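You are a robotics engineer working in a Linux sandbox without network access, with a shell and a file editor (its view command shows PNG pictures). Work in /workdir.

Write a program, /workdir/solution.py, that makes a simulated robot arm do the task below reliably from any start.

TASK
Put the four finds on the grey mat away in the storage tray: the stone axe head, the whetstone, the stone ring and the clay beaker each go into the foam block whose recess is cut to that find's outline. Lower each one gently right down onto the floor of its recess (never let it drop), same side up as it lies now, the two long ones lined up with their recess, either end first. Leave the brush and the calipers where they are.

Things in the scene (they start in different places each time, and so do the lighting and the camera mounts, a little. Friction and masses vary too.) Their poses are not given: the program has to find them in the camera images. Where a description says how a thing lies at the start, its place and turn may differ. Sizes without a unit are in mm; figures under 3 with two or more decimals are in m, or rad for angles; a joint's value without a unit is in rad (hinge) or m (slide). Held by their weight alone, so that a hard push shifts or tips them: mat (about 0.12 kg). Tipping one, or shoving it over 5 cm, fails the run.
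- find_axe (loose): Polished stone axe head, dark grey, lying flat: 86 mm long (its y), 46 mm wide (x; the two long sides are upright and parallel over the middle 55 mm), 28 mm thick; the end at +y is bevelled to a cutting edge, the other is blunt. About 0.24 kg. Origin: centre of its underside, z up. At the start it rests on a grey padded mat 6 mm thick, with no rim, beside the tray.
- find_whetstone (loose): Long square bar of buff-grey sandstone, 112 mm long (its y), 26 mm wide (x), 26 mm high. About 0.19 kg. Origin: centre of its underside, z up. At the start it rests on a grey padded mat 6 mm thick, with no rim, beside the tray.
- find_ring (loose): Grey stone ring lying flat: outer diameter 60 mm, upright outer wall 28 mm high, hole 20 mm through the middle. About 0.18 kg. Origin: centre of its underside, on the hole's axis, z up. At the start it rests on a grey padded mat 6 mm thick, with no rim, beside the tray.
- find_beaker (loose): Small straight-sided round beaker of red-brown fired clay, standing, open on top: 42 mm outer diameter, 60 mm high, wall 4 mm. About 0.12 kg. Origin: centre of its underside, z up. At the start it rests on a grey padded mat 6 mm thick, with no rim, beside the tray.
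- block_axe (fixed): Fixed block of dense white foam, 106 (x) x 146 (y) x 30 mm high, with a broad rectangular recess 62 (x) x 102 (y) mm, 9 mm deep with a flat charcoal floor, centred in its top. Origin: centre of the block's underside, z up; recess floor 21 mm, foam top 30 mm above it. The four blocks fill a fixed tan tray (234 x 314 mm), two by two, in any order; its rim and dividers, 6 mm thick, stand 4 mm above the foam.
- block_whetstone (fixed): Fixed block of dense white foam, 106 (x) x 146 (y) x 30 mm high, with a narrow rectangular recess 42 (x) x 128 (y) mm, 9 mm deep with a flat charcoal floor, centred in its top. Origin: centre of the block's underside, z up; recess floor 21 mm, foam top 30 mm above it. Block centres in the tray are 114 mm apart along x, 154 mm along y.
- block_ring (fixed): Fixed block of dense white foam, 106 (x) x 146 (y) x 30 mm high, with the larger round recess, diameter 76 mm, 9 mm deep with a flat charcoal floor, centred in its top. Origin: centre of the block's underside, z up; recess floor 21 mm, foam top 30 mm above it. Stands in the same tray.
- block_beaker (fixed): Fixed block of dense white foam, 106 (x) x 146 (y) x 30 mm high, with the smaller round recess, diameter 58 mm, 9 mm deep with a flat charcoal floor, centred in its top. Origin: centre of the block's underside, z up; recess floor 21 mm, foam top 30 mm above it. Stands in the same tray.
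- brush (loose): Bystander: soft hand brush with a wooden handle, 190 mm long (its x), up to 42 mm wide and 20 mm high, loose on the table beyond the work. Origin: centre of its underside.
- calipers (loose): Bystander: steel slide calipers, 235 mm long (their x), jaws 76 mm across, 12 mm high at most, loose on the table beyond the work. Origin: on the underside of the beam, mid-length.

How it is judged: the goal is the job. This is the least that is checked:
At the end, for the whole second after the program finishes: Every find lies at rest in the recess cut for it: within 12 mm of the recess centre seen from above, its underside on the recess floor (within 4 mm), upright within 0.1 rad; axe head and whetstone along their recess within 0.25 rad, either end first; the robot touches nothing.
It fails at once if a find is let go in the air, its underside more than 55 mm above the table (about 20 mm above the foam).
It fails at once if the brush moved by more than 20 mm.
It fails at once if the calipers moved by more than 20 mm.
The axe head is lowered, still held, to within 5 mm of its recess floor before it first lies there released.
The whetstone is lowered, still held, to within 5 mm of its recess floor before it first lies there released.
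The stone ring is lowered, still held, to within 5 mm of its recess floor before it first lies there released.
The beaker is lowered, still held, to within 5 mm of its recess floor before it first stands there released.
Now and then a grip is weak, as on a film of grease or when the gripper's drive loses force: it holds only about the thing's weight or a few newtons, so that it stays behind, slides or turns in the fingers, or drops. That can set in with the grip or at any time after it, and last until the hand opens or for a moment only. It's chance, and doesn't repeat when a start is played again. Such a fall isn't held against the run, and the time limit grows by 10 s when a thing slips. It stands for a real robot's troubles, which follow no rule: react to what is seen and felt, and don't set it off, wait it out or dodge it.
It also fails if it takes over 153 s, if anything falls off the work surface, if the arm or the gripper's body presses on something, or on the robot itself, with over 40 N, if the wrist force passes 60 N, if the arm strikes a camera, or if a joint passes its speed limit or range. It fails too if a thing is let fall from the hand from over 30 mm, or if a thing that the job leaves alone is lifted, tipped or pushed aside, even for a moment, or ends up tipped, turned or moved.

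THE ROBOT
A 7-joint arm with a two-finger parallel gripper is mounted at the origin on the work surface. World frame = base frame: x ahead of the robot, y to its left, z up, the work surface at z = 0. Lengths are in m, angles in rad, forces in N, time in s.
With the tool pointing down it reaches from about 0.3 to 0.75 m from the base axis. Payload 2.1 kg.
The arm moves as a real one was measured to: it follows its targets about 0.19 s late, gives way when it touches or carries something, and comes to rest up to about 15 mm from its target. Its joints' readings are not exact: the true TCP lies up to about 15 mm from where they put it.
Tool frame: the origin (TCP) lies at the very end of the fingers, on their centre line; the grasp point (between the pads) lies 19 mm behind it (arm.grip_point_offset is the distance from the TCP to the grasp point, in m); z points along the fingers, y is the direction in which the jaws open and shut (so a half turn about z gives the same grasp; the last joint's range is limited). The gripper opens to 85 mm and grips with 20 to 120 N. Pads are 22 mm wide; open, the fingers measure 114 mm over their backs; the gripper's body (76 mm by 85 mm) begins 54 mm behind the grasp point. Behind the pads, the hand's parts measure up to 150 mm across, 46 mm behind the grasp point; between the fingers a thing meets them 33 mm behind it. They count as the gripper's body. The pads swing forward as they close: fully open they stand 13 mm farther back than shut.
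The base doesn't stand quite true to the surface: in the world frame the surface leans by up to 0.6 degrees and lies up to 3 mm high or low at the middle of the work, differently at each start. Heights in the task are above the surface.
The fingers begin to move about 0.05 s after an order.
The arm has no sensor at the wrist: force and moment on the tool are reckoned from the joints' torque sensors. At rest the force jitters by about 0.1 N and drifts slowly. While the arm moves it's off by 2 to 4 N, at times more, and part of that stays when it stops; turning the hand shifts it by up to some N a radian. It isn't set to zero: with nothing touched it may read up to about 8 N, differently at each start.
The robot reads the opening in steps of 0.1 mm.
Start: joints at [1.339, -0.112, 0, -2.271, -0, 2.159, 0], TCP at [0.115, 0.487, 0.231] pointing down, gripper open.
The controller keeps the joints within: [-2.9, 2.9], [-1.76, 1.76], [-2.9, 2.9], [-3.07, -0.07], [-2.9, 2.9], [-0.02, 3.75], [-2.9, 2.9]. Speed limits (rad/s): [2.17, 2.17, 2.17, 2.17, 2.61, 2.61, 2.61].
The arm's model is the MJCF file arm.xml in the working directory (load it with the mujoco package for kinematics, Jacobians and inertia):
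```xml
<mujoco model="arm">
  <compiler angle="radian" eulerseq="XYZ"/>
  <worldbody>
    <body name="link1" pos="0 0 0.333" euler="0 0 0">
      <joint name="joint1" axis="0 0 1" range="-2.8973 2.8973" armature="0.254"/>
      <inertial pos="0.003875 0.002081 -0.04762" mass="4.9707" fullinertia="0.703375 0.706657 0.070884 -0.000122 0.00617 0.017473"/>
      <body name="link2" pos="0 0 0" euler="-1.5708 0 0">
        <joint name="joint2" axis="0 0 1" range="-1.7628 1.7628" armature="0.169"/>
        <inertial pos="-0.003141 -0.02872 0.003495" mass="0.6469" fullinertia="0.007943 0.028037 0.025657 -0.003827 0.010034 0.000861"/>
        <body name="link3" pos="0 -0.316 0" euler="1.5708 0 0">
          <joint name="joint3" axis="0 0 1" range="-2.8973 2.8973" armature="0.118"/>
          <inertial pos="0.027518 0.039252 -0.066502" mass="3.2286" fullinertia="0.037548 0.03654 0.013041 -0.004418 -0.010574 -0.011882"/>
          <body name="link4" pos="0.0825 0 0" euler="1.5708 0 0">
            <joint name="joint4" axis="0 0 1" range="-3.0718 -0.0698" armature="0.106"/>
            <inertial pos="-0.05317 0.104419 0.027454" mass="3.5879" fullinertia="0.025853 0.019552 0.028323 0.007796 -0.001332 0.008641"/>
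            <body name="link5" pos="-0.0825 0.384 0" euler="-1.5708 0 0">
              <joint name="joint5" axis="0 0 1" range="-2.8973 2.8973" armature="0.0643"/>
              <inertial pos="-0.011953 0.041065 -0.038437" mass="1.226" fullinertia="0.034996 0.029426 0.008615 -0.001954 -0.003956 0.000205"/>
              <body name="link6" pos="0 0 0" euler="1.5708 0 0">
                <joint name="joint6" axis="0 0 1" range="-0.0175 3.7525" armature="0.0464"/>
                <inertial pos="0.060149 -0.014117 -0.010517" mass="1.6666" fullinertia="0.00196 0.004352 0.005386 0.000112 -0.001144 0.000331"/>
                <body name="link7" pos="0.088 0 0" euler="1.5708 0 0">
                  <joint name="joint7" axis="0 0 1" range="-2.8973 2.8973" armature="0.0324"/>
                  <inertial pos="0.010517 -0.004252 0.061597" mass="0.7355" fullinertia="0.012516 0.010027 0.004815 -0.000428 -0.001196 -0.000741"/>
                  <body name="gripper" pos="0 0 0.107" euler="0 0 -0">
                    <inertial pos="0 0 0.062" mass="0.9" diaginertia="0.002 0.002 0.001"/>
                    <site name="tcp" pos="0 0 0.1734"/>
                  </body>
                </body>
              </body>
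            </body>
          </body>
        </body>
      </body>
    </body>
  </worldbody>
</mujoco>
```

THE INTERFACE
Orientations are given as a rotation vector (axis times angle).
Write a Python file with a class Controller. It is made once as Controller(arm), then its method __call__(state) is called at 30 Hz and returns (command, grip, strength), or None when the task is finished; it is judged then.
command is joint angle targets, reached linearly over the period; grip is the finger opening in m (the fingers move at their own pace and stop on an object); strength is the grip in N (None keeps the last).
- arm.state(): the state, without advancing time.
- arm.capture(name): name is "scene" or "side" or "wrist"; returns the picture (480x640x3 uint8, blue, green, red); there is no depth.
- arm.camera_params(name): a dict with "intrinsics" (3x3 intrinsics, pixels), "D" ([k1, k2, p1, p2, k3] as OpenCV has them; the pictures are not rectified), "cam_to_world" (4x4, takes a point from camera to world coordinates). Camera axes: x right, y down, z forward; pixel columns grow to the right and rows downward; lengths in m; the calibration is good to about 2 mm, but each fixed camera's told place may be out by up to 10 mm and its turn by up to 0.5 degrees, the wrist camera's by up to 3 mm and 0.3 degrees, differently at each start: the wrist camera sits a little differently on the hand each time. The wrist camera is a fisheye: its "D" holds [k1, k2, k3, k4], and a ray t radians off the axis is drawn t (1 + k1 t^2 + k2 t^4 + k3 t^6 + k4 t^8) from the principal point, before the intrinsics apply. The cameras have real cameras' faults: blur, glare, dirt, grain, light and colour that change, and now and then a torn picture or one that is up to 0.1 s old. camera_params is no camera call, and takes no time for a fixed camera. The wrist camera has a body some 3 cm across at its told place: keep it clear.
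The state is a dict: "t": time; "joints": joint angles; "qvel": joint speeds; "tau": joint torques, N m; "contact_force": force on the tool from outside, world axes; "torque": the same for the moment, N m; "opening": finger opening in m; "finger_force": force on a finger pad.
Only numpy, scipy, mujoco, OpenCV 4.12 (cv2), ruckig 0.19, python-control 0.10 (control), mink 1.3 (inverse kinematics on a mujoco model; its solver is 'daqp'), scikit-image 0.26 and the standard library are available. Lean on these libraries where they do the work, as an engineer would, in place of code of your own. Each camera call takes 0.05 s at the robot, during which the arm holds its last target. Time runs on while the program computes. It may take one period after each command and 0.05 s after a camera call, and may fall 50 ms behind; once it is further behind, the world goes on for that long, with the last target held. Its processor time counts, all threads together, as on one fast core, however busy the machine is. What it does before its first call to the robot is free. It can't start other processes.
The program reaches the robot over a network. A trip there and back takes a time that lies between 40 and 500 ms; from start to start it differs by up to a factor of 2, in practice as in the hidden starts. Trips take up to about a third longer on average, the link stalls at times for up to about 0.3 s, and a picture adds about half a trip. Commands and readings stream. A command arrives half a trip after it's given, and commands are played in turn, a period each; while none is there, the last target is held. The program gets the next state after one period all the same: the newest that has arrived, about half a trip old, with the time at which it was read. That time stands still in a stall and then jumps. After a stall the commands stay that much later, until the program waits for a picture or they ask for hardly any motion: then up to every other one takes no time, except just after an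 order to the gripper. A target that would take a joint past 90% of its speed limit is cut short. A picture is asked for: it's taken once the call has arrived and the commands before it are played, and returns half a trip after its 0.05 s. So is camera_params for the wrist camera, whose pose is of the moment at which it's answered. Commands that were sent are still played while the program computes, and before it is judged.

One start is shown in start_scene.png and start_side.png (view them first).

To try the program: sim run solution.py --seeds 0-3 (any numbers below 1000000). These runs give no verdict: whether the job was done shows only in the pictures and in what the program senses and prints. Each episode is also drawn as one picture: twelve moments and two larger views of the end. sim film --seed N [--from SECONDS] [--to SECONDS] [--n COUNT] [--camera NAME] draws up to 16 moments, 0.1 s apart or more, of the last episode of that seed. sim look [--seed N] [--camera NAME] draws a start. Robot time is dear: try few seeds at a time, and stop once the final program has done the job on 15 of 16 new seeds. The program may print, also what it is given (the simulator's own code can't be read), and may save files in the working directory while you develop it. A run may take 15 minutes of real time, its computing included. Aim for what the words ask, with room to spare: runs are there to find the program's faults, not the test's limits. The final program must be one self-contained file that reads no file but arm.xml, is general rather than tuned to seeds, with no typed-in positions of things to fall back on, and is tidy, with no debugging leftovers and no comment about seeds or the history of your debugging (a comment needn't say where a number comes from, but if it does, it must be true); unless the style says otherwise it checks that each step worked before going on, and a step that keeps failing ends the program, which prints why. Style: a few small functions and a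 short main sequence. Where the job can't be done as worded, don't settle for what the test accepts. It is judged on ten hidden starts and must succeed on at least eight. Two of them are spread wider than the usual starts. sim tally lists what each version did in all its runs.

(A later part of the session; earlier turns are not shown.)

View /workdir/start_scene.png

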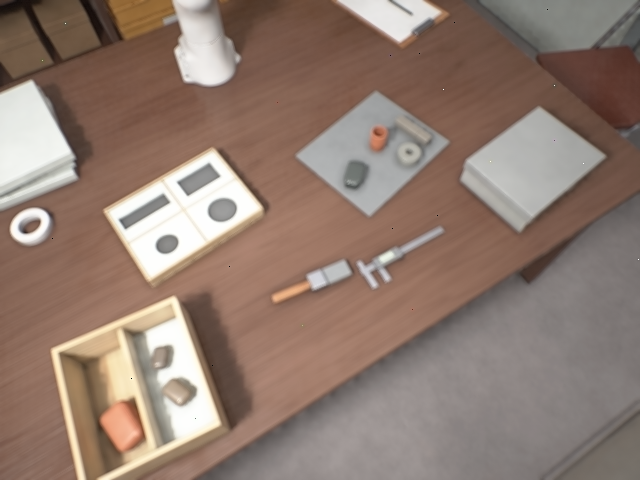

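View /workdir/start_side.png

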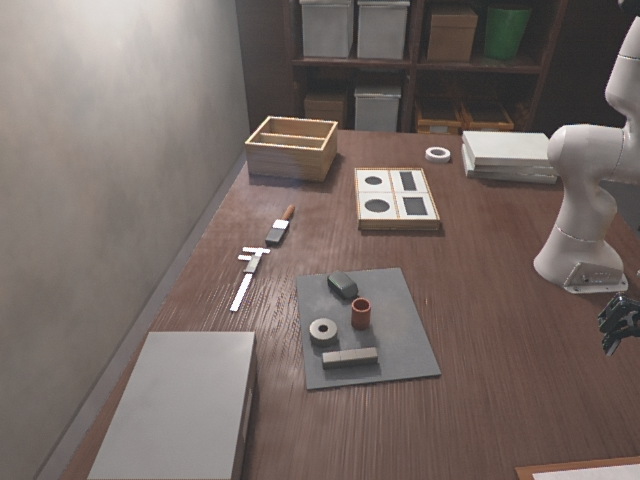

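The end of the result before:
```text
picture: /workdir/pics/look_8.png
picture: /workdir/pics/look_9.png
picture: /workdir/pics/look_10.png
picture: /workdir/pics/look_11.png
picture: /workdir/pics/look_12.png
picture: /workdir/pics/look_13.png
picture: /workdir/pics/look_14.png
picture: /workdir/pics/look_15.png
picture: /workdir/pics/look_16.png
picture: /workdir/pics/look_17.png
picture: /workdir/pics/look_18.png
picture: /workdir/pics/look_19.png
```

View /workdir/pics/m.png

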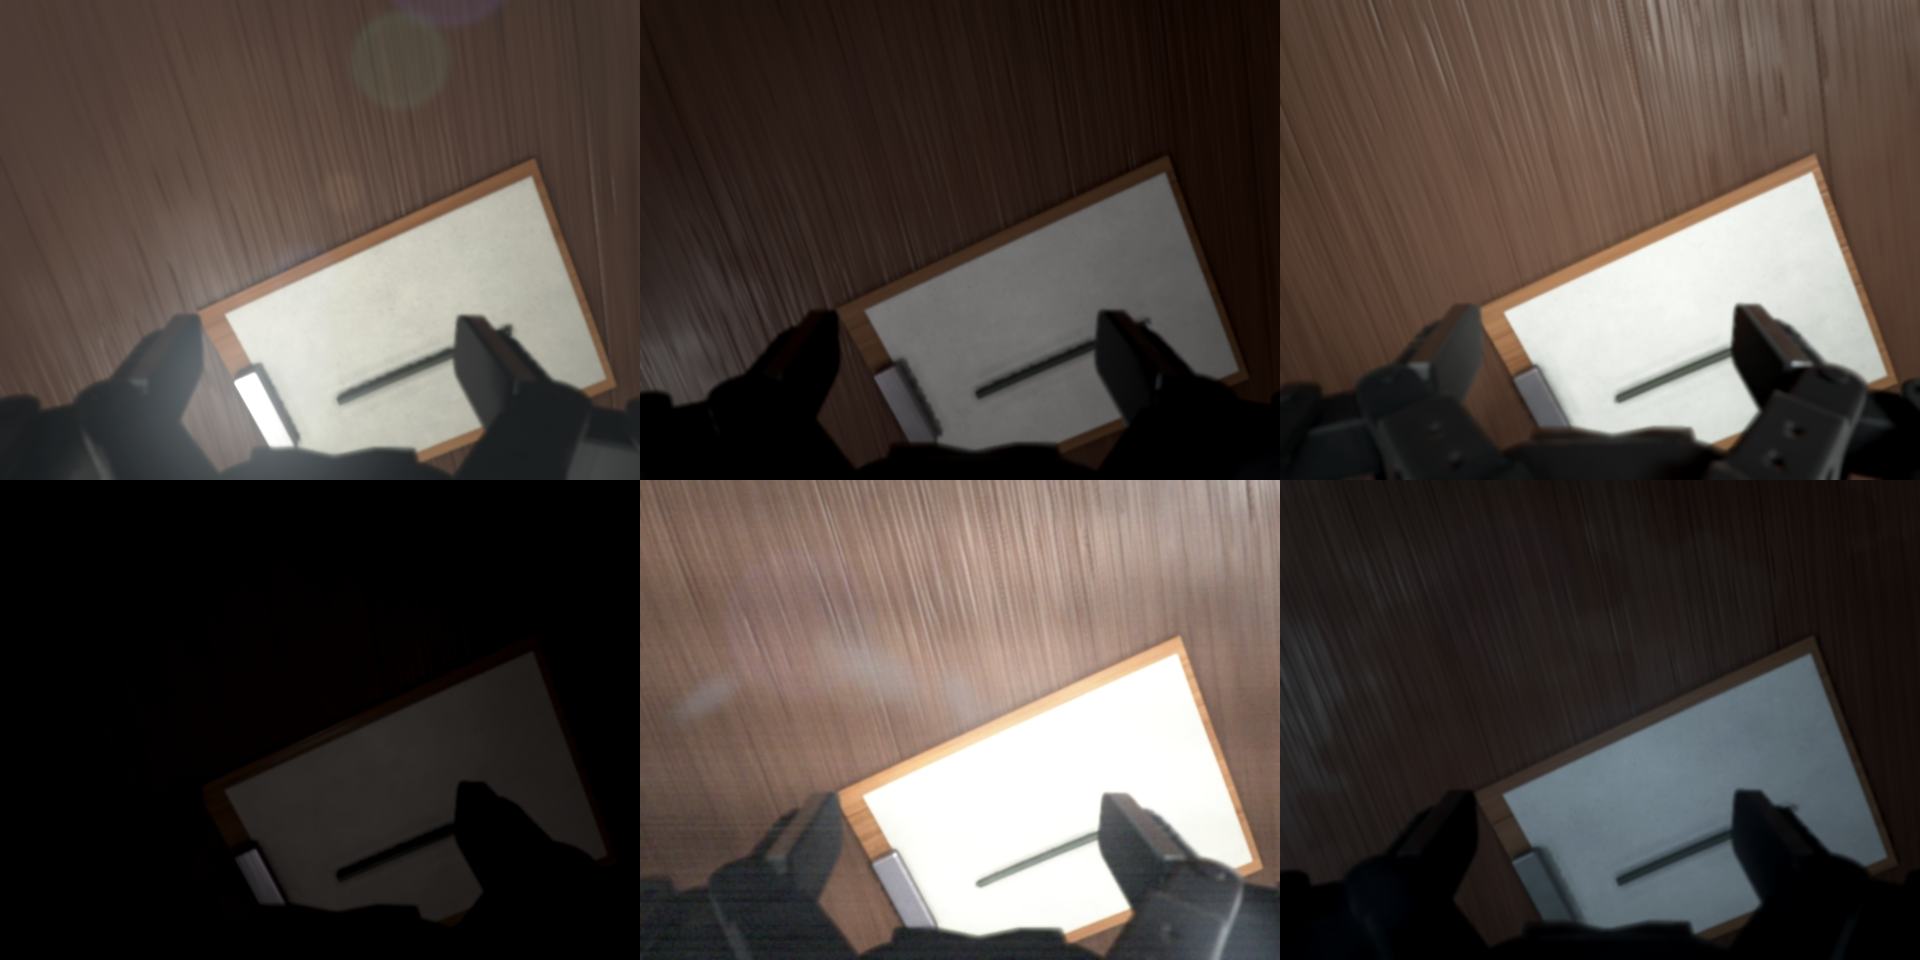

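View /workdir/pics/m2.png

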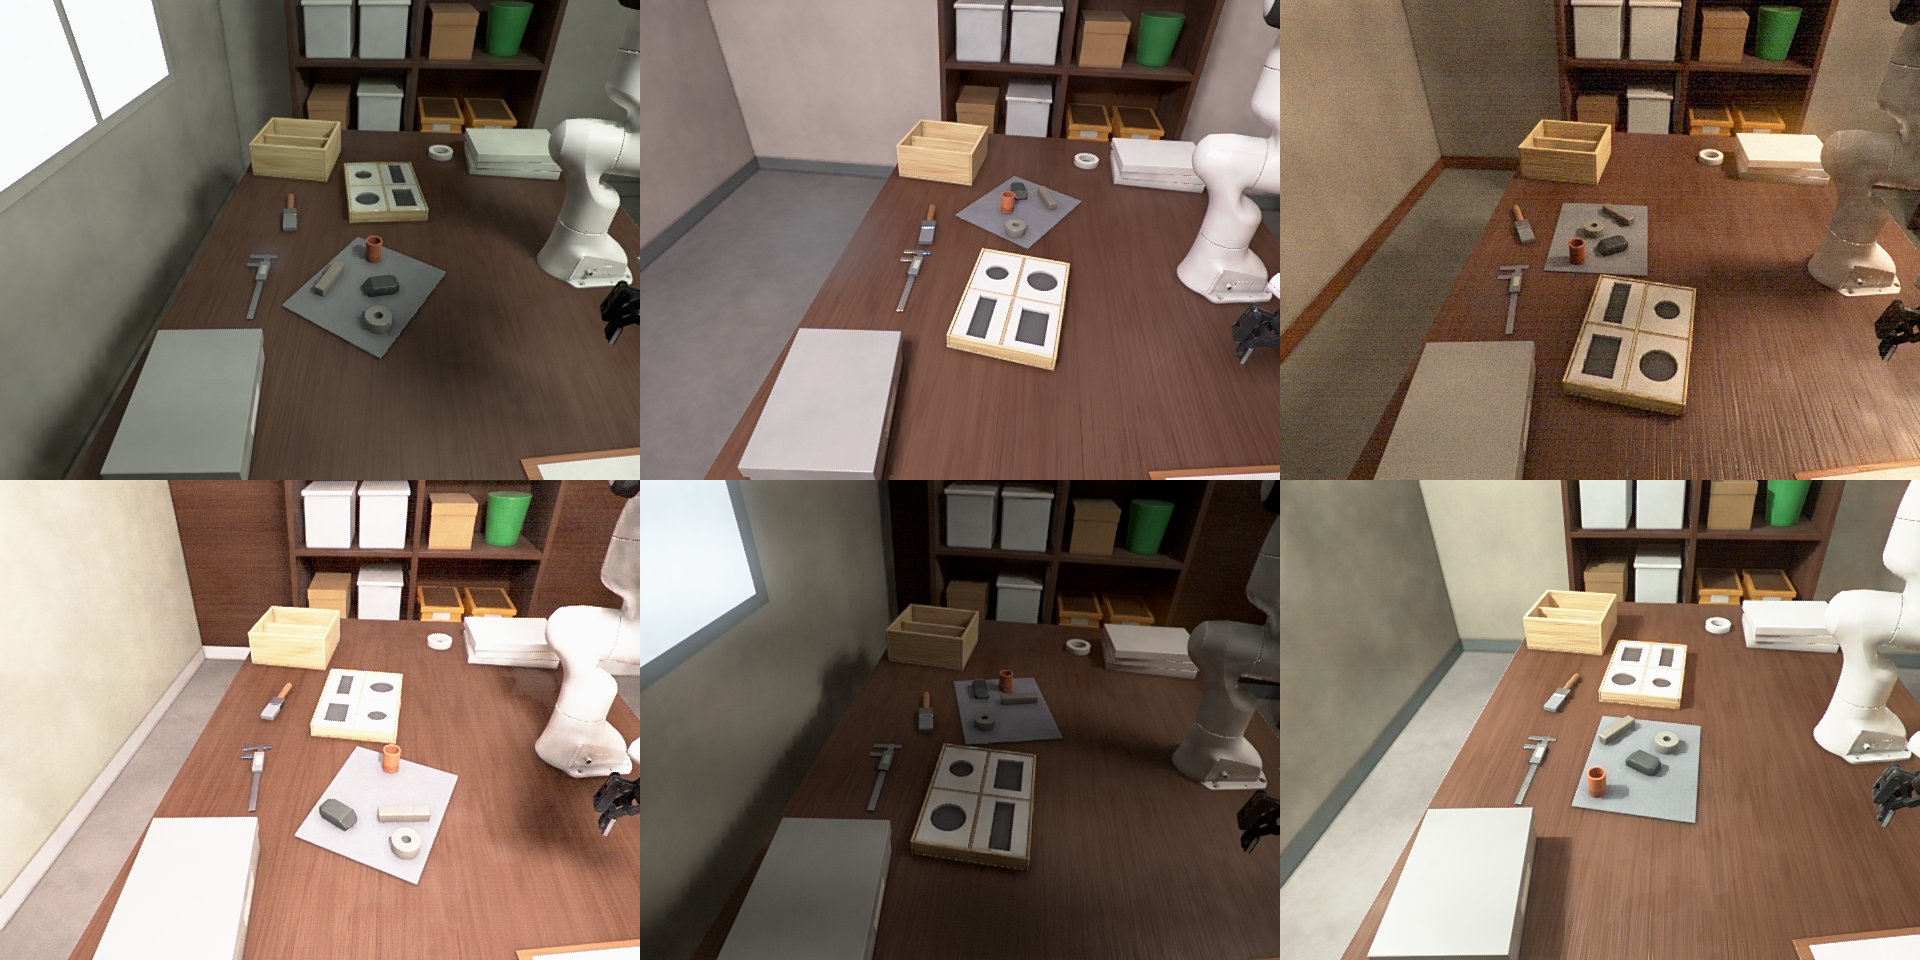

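```bash
mkdir -p /workdir/dev /workdir/data; cd /workdir; cat > dev/probe.py <<'E'
import numpy as np, mujoco, pickle, time
from scipy.spatial.transform import Rotation as Ro
M=mujoco.MjModel.from_xml_path('arm.xml'); D=mujoco.MjData(M)
def fk(q):
    D.qpos[:]=q; mujoco.mj_kinematics(M,D); mujoco.mj_comPos(M,D)
    return D.site_xpos[0].copy(), D.site_xmat[0].reshape(3,3).copy()
def down(y): return Ro.from_euler('xz',[np.pi,y]).as_matrix()
def ik(p,y,q):
    q=q.copy(); J=np.zeros((6,7))
    for i in range(20):
        a,R=fk(q); e=np.r_[p-a,Ro.from_matrix(down(y)@R.T).as_rotvec()]
        if abs(e).max()<1e-6: break
        mujoco.mj_jacSite(M,D,J[:3],J[3:],0); k=[0,1,3,4,5,6]
        q[k]+=np.linalg.solve(J[:,k],e)
    return q
class Controller:
    def __init__(s,arm): s.arm=arm; s.g=s.run(); s.log=[]; s.pics=[]
    def __call__(s,st):
        s.st=st
        r=next(s.g,None)
        if r is None: pickle.dump((s.log,s.pics),open(f'data/probe_{time.time():.0f}_{np.random.randint(1000)}.pk','wb'))
        else: s.log.append((st,r))
        return r
    def pic(s,n):
        im=s.arm.capture(n); s.pics.append((n,im,s.arm.camera_params(n),s.arm.state())); print(n,round(s.arm.state()['t'],2),im.mean())
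    def run(s):
        q=np.array(s.st['joints']); q[2]=0; p,R=fk(q); y=np.arctan2(R[1,0],R[0,0]); print(p,R,y,s.st,s.arm.grip_point_offset)
        for n in ['scene','side','wrist']: s.pic(n); print(s.pics[-1][2])
        cur=np.r_[p,y]
        for tg,T in [([.45,.2,.25,0],2),([.45,.2,.12,0],1.2),([.45,.2,.12,1.2],1.5),([.45,-.2,.25,0],2.2),([.45,-.2,.12,0],1.2),([.455,-.195,.12,0],.5)]:
            n=int(T*30); tg=np.array(tg)
            for i in range(n+30):
                u=min(1,(i+1)/n); u=u**3*(10-15*u+6*u*u); x=cur+(tg-cur)*u
                q=ik(x[:3],x[3],q); yield q,.085,40
            cur=tg; s.pic('wrist')
            print('err',(fk(s.arm.state()['joints'])[0]-tg[:3])*1e3)
        for i in range(40): yield q,0.,40
        for n in ['scene','side','wrist']: s.pic(n)
E
time sim run dev/probe.py --seeds 1; sim run dev/probe.py --seeds 5-6 | grep -E "err|wrist|seed|pic"; ls data
```

```text
seed 1: ran (20.67 s)
  peaks (forces smoothed over 0.04 s; joint_speed as a share of its limit): {'wrist_N': 1.2, 'joint_speed': 0.55}
  printed:
    [0.11461996 0.48561652 0.23049538] [[ 2.29724189e-01  9.73255684e-01 -4.14055592e-04]
     [ 9.73254161e-01 -2.29724562e-01 -1.72163966e-03]
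     [-1.77071433e-03 -7.47905222e-06 -9.99998432e-01]] 1.3390016735495194 {'t': 0.0, 'joints': array([ 1.33900034e+00, -1.12437608e-01,  3.96323232e-07, -2.27356387e+00,
            2.14178145e-07,  2.15935555e+00, -6.24786241e-07]), 'qvel': array([-0.00057626,  0.00013162,  0.0009457 ,  0.00072976,  0.00061652,
            0.00088811,  0.00037745]), 'tau': array([  0.47050453, -26.8248549 ,   0.39024773,  24.73890892,
             0.53179713,   3.34696251,  -0.077883  ]), 'contact_force': array([ 0.00562622, -4.5467588 , -1.47789521]), 'torque': array([-0.22922313,  0.04824505, -0.18645146]), 'finger_force': 0.0, 'opening': 0.085442} 0.0187
    scene 0.15 139.61194010416668
    {'intrinsics': array([[486.76,   0.  , 316.42],
           [  0.  , 486.76, 217.2 ],
           [  0.  ,   0.  ,   1.  ]]), 'D': array([0., 0., 0., 0., 0.]), 'cam_to_world': array([[ 0.54001528,  0.71356857, -0.44632208,  1.1520238 ],
           [ 0.84164955, -0.4558843 ,  0.2894746 , -0.33088775],
           [ 0.00308874, -0.53196749, -0.84675915,  1.04639118],
           [ 0.        ,  0.        ,  0.        ,  1.        ]])}
    side 0.38 97.62752821180555
    {'intrinsics': array([[431.4       ,   0.        , 329.14666667],
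           [  0.        , 430.93333333, 240.1       ],
           [  0.        ,   0.        ,   1.        ]]), 'D': array([-5.457e-02,  6.415e-02,  2.800e-04, -1.000e-05, -2.073e-02]), 'cam_to_world': array([[-0.99364688, -0.06132067,  0.09436974,  0.51195463],
           [-0.11228275,  0.59711906, -0.79425525,  0.92112741],
           [-0.00764571, -0.79980535, -0.60021075,  0.72863035],
           [ 0.        ,  0.        ,  0.        ,  1.        ]])}
    wrist 0.68 7.055706380208333
    {'intrinsics': array([[423.4       ,   0.        , 319.5       ],
           [  0.        , 424.46666667, 239.5       ],
           [  0.        ,   0.        ,   1.        ]]), 'D': array([ 0.36997,  1.08953, -2.08584,  0.91086]), 'cam_to_world': array([[-0.97350258,  0.21945858,  0.06427026,  0.10230515],
           [ 0.22866801,  0.93658606,  0.26555129,  0.41687507],
           [-0.00191712,  0.27321141, -0.9619521 ,  0.37369171],
           [ 0.        ,  0.        ,  0.        ,  1.        ]])}
    wrist 4.01 7.832764756944444
    err [-1.00211942 -1.33024793 -4.58305939]
    wrist 6.54 4.459541015625
    err [-2.96885038 -2.68410842 -1.91226605]
    wrist 9.37 11.040641276041667
    err [-3.23257973 -1.46920814 -1.83745327]
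    wrist 12.88 5.528180338541667
    err [-1.37381788  0.75048231 -4.1580704 ]
    wrist 15.42 5.846678602430556
    err [-3.40733017  1.22049121 -1.99327499]
    wrist 17.26 2.447265625
    err [-6.41068355 -0.10140238 -1.89172052]
    scene 18.81 137.73775607638888
    side 19.01 101.6796994357639
    wrist 19.32 5.992008463541667
seed 1 drawn, picture: /workdir/pics/film_1_1.png
1 run
seed 5: ran (20.8 s)
  peaks (forces smoothed over 0.04 s; joint_speed as a share of its limit): {'wrist_N': 1.14, 'joint_speed': 0.55}
    wrist 0.69 6.490388454861111
    wrist 4.07 10.148598090277778
    err [-1.0115832  -1.33786236 -4.57255811]
    wrist 6.6 4.860183376736111
    err [-3.02530348 -2.71156566 -2.08761743]
    wrist 9.43 6.405963541666667
    err [-3.29206777 -1.49624766 -2.0161777 ]
    wrist 12.95 6.097122395833333
    err [-1.40274811  0.70264418 -4.15425156]
    wrist 15.54 6.641404079861111
    err [-3.43250619  1.17104799 -1.98854508]
    wrist 17.38 6.600212673611111
    err [-6.4139582  -0.10814969 -1.88545442]
    wrist 19.45 6.846687282986111
seed 6: ran (21.07 s)
  peaks (forces smoothed over 0.04 s; joint_speed as a share of its limit): {'wrist_N': 1.2, 'joint_speed': 0.55}
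    wrist 0.73 89.06730143229167
    wrist 4.09 67.00490668402777
    err [-1.00119948 -1.333269   -4.57948119]
    wrist 6.64 114.47001627604166
    err [-3.01634442 -2.70964744 -2.09008705]
    wrist 9.49 127.29127821180556
    err [-3.28189651 -1.49114105 -2.01630391]
    wrist 13.04 115.983134765625
    err [-1.37617005  0.75061519 -4.16138788]
    wrist 15.6 81.59910264756944
    err [-3.40778227  1.2186118  -1.99153196]
    wrist 17.57 118.33245225694445
    err [-6.40673925 -0.09217168 -1.89075981]
    wrist 19.72 118.99967230902777
seed 5 drawn, picture: /workdir/pics/film_3_5.png
seed 6 drawn, picture: /workdir/pics/film_3_6.png
probe_1799188226_766.pk
probe_1799188261_123.pk
probe_1799188262_830.pk

real	0m36.609s
user	0m0.047s
sys	0m0.013s
```

```bash
cd /workdir; cat > dev/v.py <<'E'
import pickle,glob,cv2,numpy as np,sys
sys.path.insert(0,'dev')
from probe import fk
np.set_printoptions(precision=4,suppress=True,linewidth=160)
rows=[]
for f in sorted(glob.glob('data/probe*')):
    log,pics=pickle.load(open(f,'rb'))
    r=[]
    for n,im,c,st in pics:
        if n!='wrist': continue
        p,R=fk(st['joints']); T=c['cam_to_world']; print(R.T@(T[:3,3]-p),(R.T@T[:3,:3]).ravel())
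        if im.mean()<30: im=(255*(im/im.max())**.5).astype('u1')
        r.append(im)
    rows.append(np.vstack([r[i] for i in (1,2,4,6,7)]))
cv2.imwrite('pics/m.png',np.hstack(rows))
E
python dev/v.py; python -c "import matplotlib"
```

View /workdir/pics/m.png

```text
[-0.07    0.0038 -0.1431] [-0.0011  0.9615  0.2749 -1.     -0.0016  0.0016  0.0019 -0.2749  0.9615]
[-0.07    0.0038 -0.1431] [-0.0011  0.9615  0.2749 -1.     -0.0016  0.0016  0.0019 -0.2749  0.9615]
[-0.07    0.0038 -0.1431] [-0.0011  0.9615  0.2749 -1.     -0.0016  0.0016  0.0019 -0.2749  0.9615]
[-0.07    0.0038 -0.1431] [-0.0011  0.9615  0.2749 -1.     -0.0016  0.0016  0.0019 -0.2749  0.9615]
[-0.07    0.0038 -0.1431] [-0.0011  0.9615  0.2749 -1.     -0.0016  0.0016  0.0019 -0.2749  0.9615]
[-0.07    0.0038 -0.1431] [-0.0011  0.9615  0.2749 -1.     -0.0016  0.0016  0.0019 -0.2749  0.9615]
[-0.07    0.0038 -0.1431] [-0.0011  0.9615  0.2749 -1.     -0.0016  0.0016  0.0019 -0.2749  0.9615]
[-0.07    0.0038 -0.1431] [-0.0011  0.9615  0.2749 -1.     -0.0016  0.0016  0.0019 -0.2749  0.9615]
[-0.07    0.0038 -0.1431] [-0.0011  0.9615  0.2749 -1.     -0.0016  0.0016  0.0019 -0.2749  0.9615]
[-0.07    0.0038 -0.1431] [-0.0011  0.9615  0.2749 -1.     -0.0016  0.0016  0.0019 -0.2749  0.9615]
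[-0.07    0.0038 -0.1431] [-0.0011  0.9615  0.2749 -1.     -0.0016  0.0016  0.0019 -0.2749  0.9615]
[-0.07    0.0038 -0.1431] [-0.0011  0.9615  0.2749 -1.     -0.0016  0.0016  0.0019 -0.2749  0.9615]
[-0.07    0.0038 -0.1431] [-0.0011  0.9615  0.2749 -1.     -0.0016  0.0016  0.0019 -0.2749  0.9615]
[-0.07    0.0038 -0.1431] [-0.0011  0.9615  0.2749 -1.     -0.0016  0.0016  0.0019 -0.2749  0.9615]
[-0.07    0.0038 -0.1431] [-0.0011  0.9615  0.2749 -1.     -0.0016  0.0016  0.0019 -0.2749  0.9615]
[-0.07    0.0038 -0.1431] [-0.0011  0.9615  0.2749 -1.     -0.0016  0.0016  0.0019 -0.2749  0.9615]
[-0.07    0.0038 -0.1431] [-0.0011  0.9615  0.2749 -1.     -0.0016  0.0016  0.0019 -0.2749  0.9615]
[-0.07    0.0038 -0.1431] [-0.0011  0.9615  0.2749 -1.     -0.0016  0.0016  0.0019 -0.2749  0.9615]
[-0.07    0.0038 -0.1431] [-0.0011  0.9615  0.2749 -1.     -0.0016  0.0016  0.0019 -0.2749  0.9615]
[-0.07    0.0038 -0.1431] [-0.0011  0.9615  0.2749 -1.     -0.0016  0.0016  0.0019 -0.2749  0.9615]
[-0.07    0.0038 -0.1431] [-0.0011  0.9615  0.2749 -1.     -0.0016  0.0016  0.0019 -0.2749  0.9615]
[-0.07    0.0038 -0.1431] [-0.0011  0.9615  0.2749 -1.     -0.0016  0.0016  0.0019 -0.2749  0.9615]
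[-0.07    0.0038 -0.1431] [-0.0011  0.9615  0.2749 -1.     -0.0016  0.0016  0.0019 -0.2749  0.9615]
[-0.07    0.0038 -0.1431] [-0.0011  0.9615  0.2749 -1.     -0.0016  0.0016  0.0019 -0.2749  0.9615]
```

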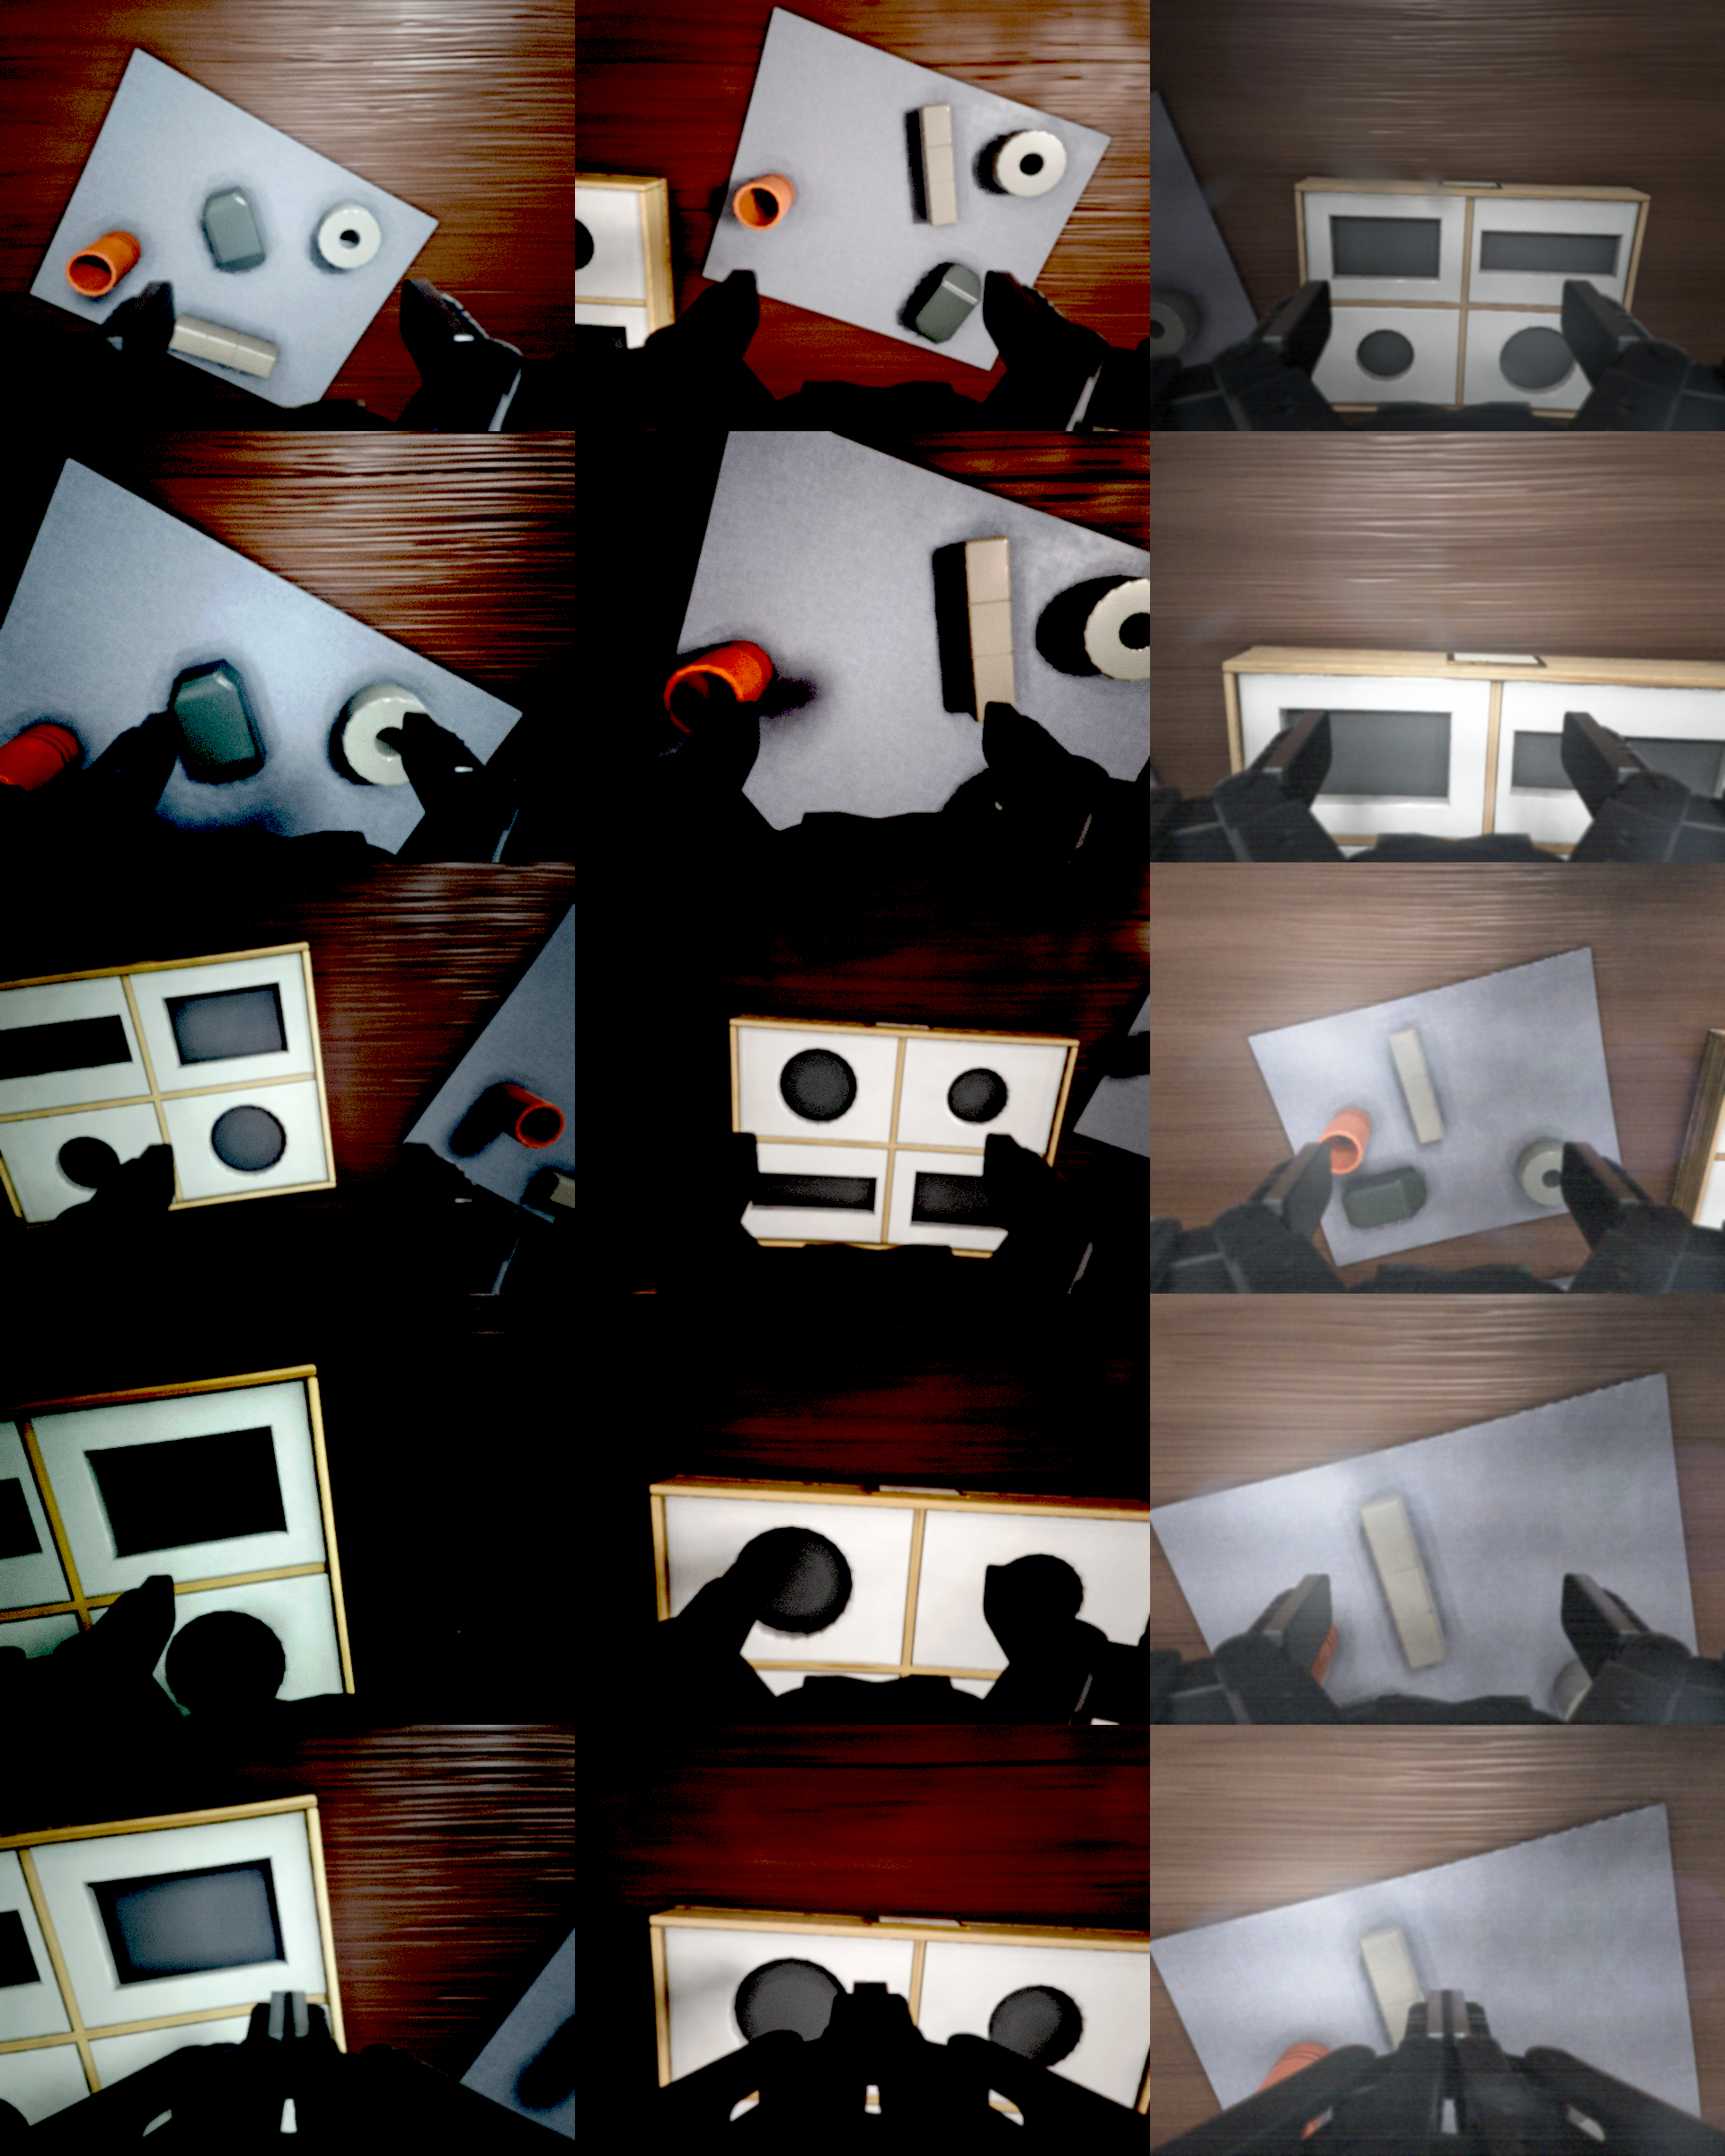

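```bash
cd /workdir; cat > dev/v2.py <<'E'
import pickle,glob,cv2,numpy as np,sys
import matplotlib; matplotlib.use('Agg'); import matplotlib.pyplot as P
fs=sorted(glob.glob('data/probe*'))
log,pics=pickle.load(open(fs[0],'rb'))
t=np.array([s['t'] for s,r in log]); q=np.array([s['joints'] for s,r in log]); c=np.array([r[0] for s,r in log]); F=np.array([s['contact_force'] for s,r in log])
f,a=P.subplots(9,1,figsize=(16,18))
for j in range(7):
    a[j].plot(t,(c-q)[:,j]*1e3); a[j].plot(t[9:],(c[:-9]-q[9:])[:,j]*1e3);a[j].plot(t[1:],np.diff(c[:,j])*3e3); a[j].set_ylim(-40,40); a[j].grid()
a[7].plot(t,F); a[8].plot(t,[s['opening'] for s,r in log],'.');P.tight_layout(); P.savefig('pics/p.png')
def g(k,i,x,y,w=220):
    im=[p for p in pickle.load(open(fs[k],'rb'))[1] if p[0]=='wrist'][i][1][y:y+w,x:x+w]
    return cv2.resize((255*(im/im.max())**.5).astype('u1'),(600,600),interpolation=cv2.INTER_CUBIC)
cv2.imwrite('pics/m.png',np.vstack([np.hstack([g(0,2,130,210),g(1,1,340,260,150),g(2,4,190,300,150)]),np.hstack([g(0,3,80,0,480),g(1,3,80,0,480),g(2,5,400,260)])]))
E
python dev/v2.py
```

View /workdir/pics/p.png

View /workdir/pics/m.png

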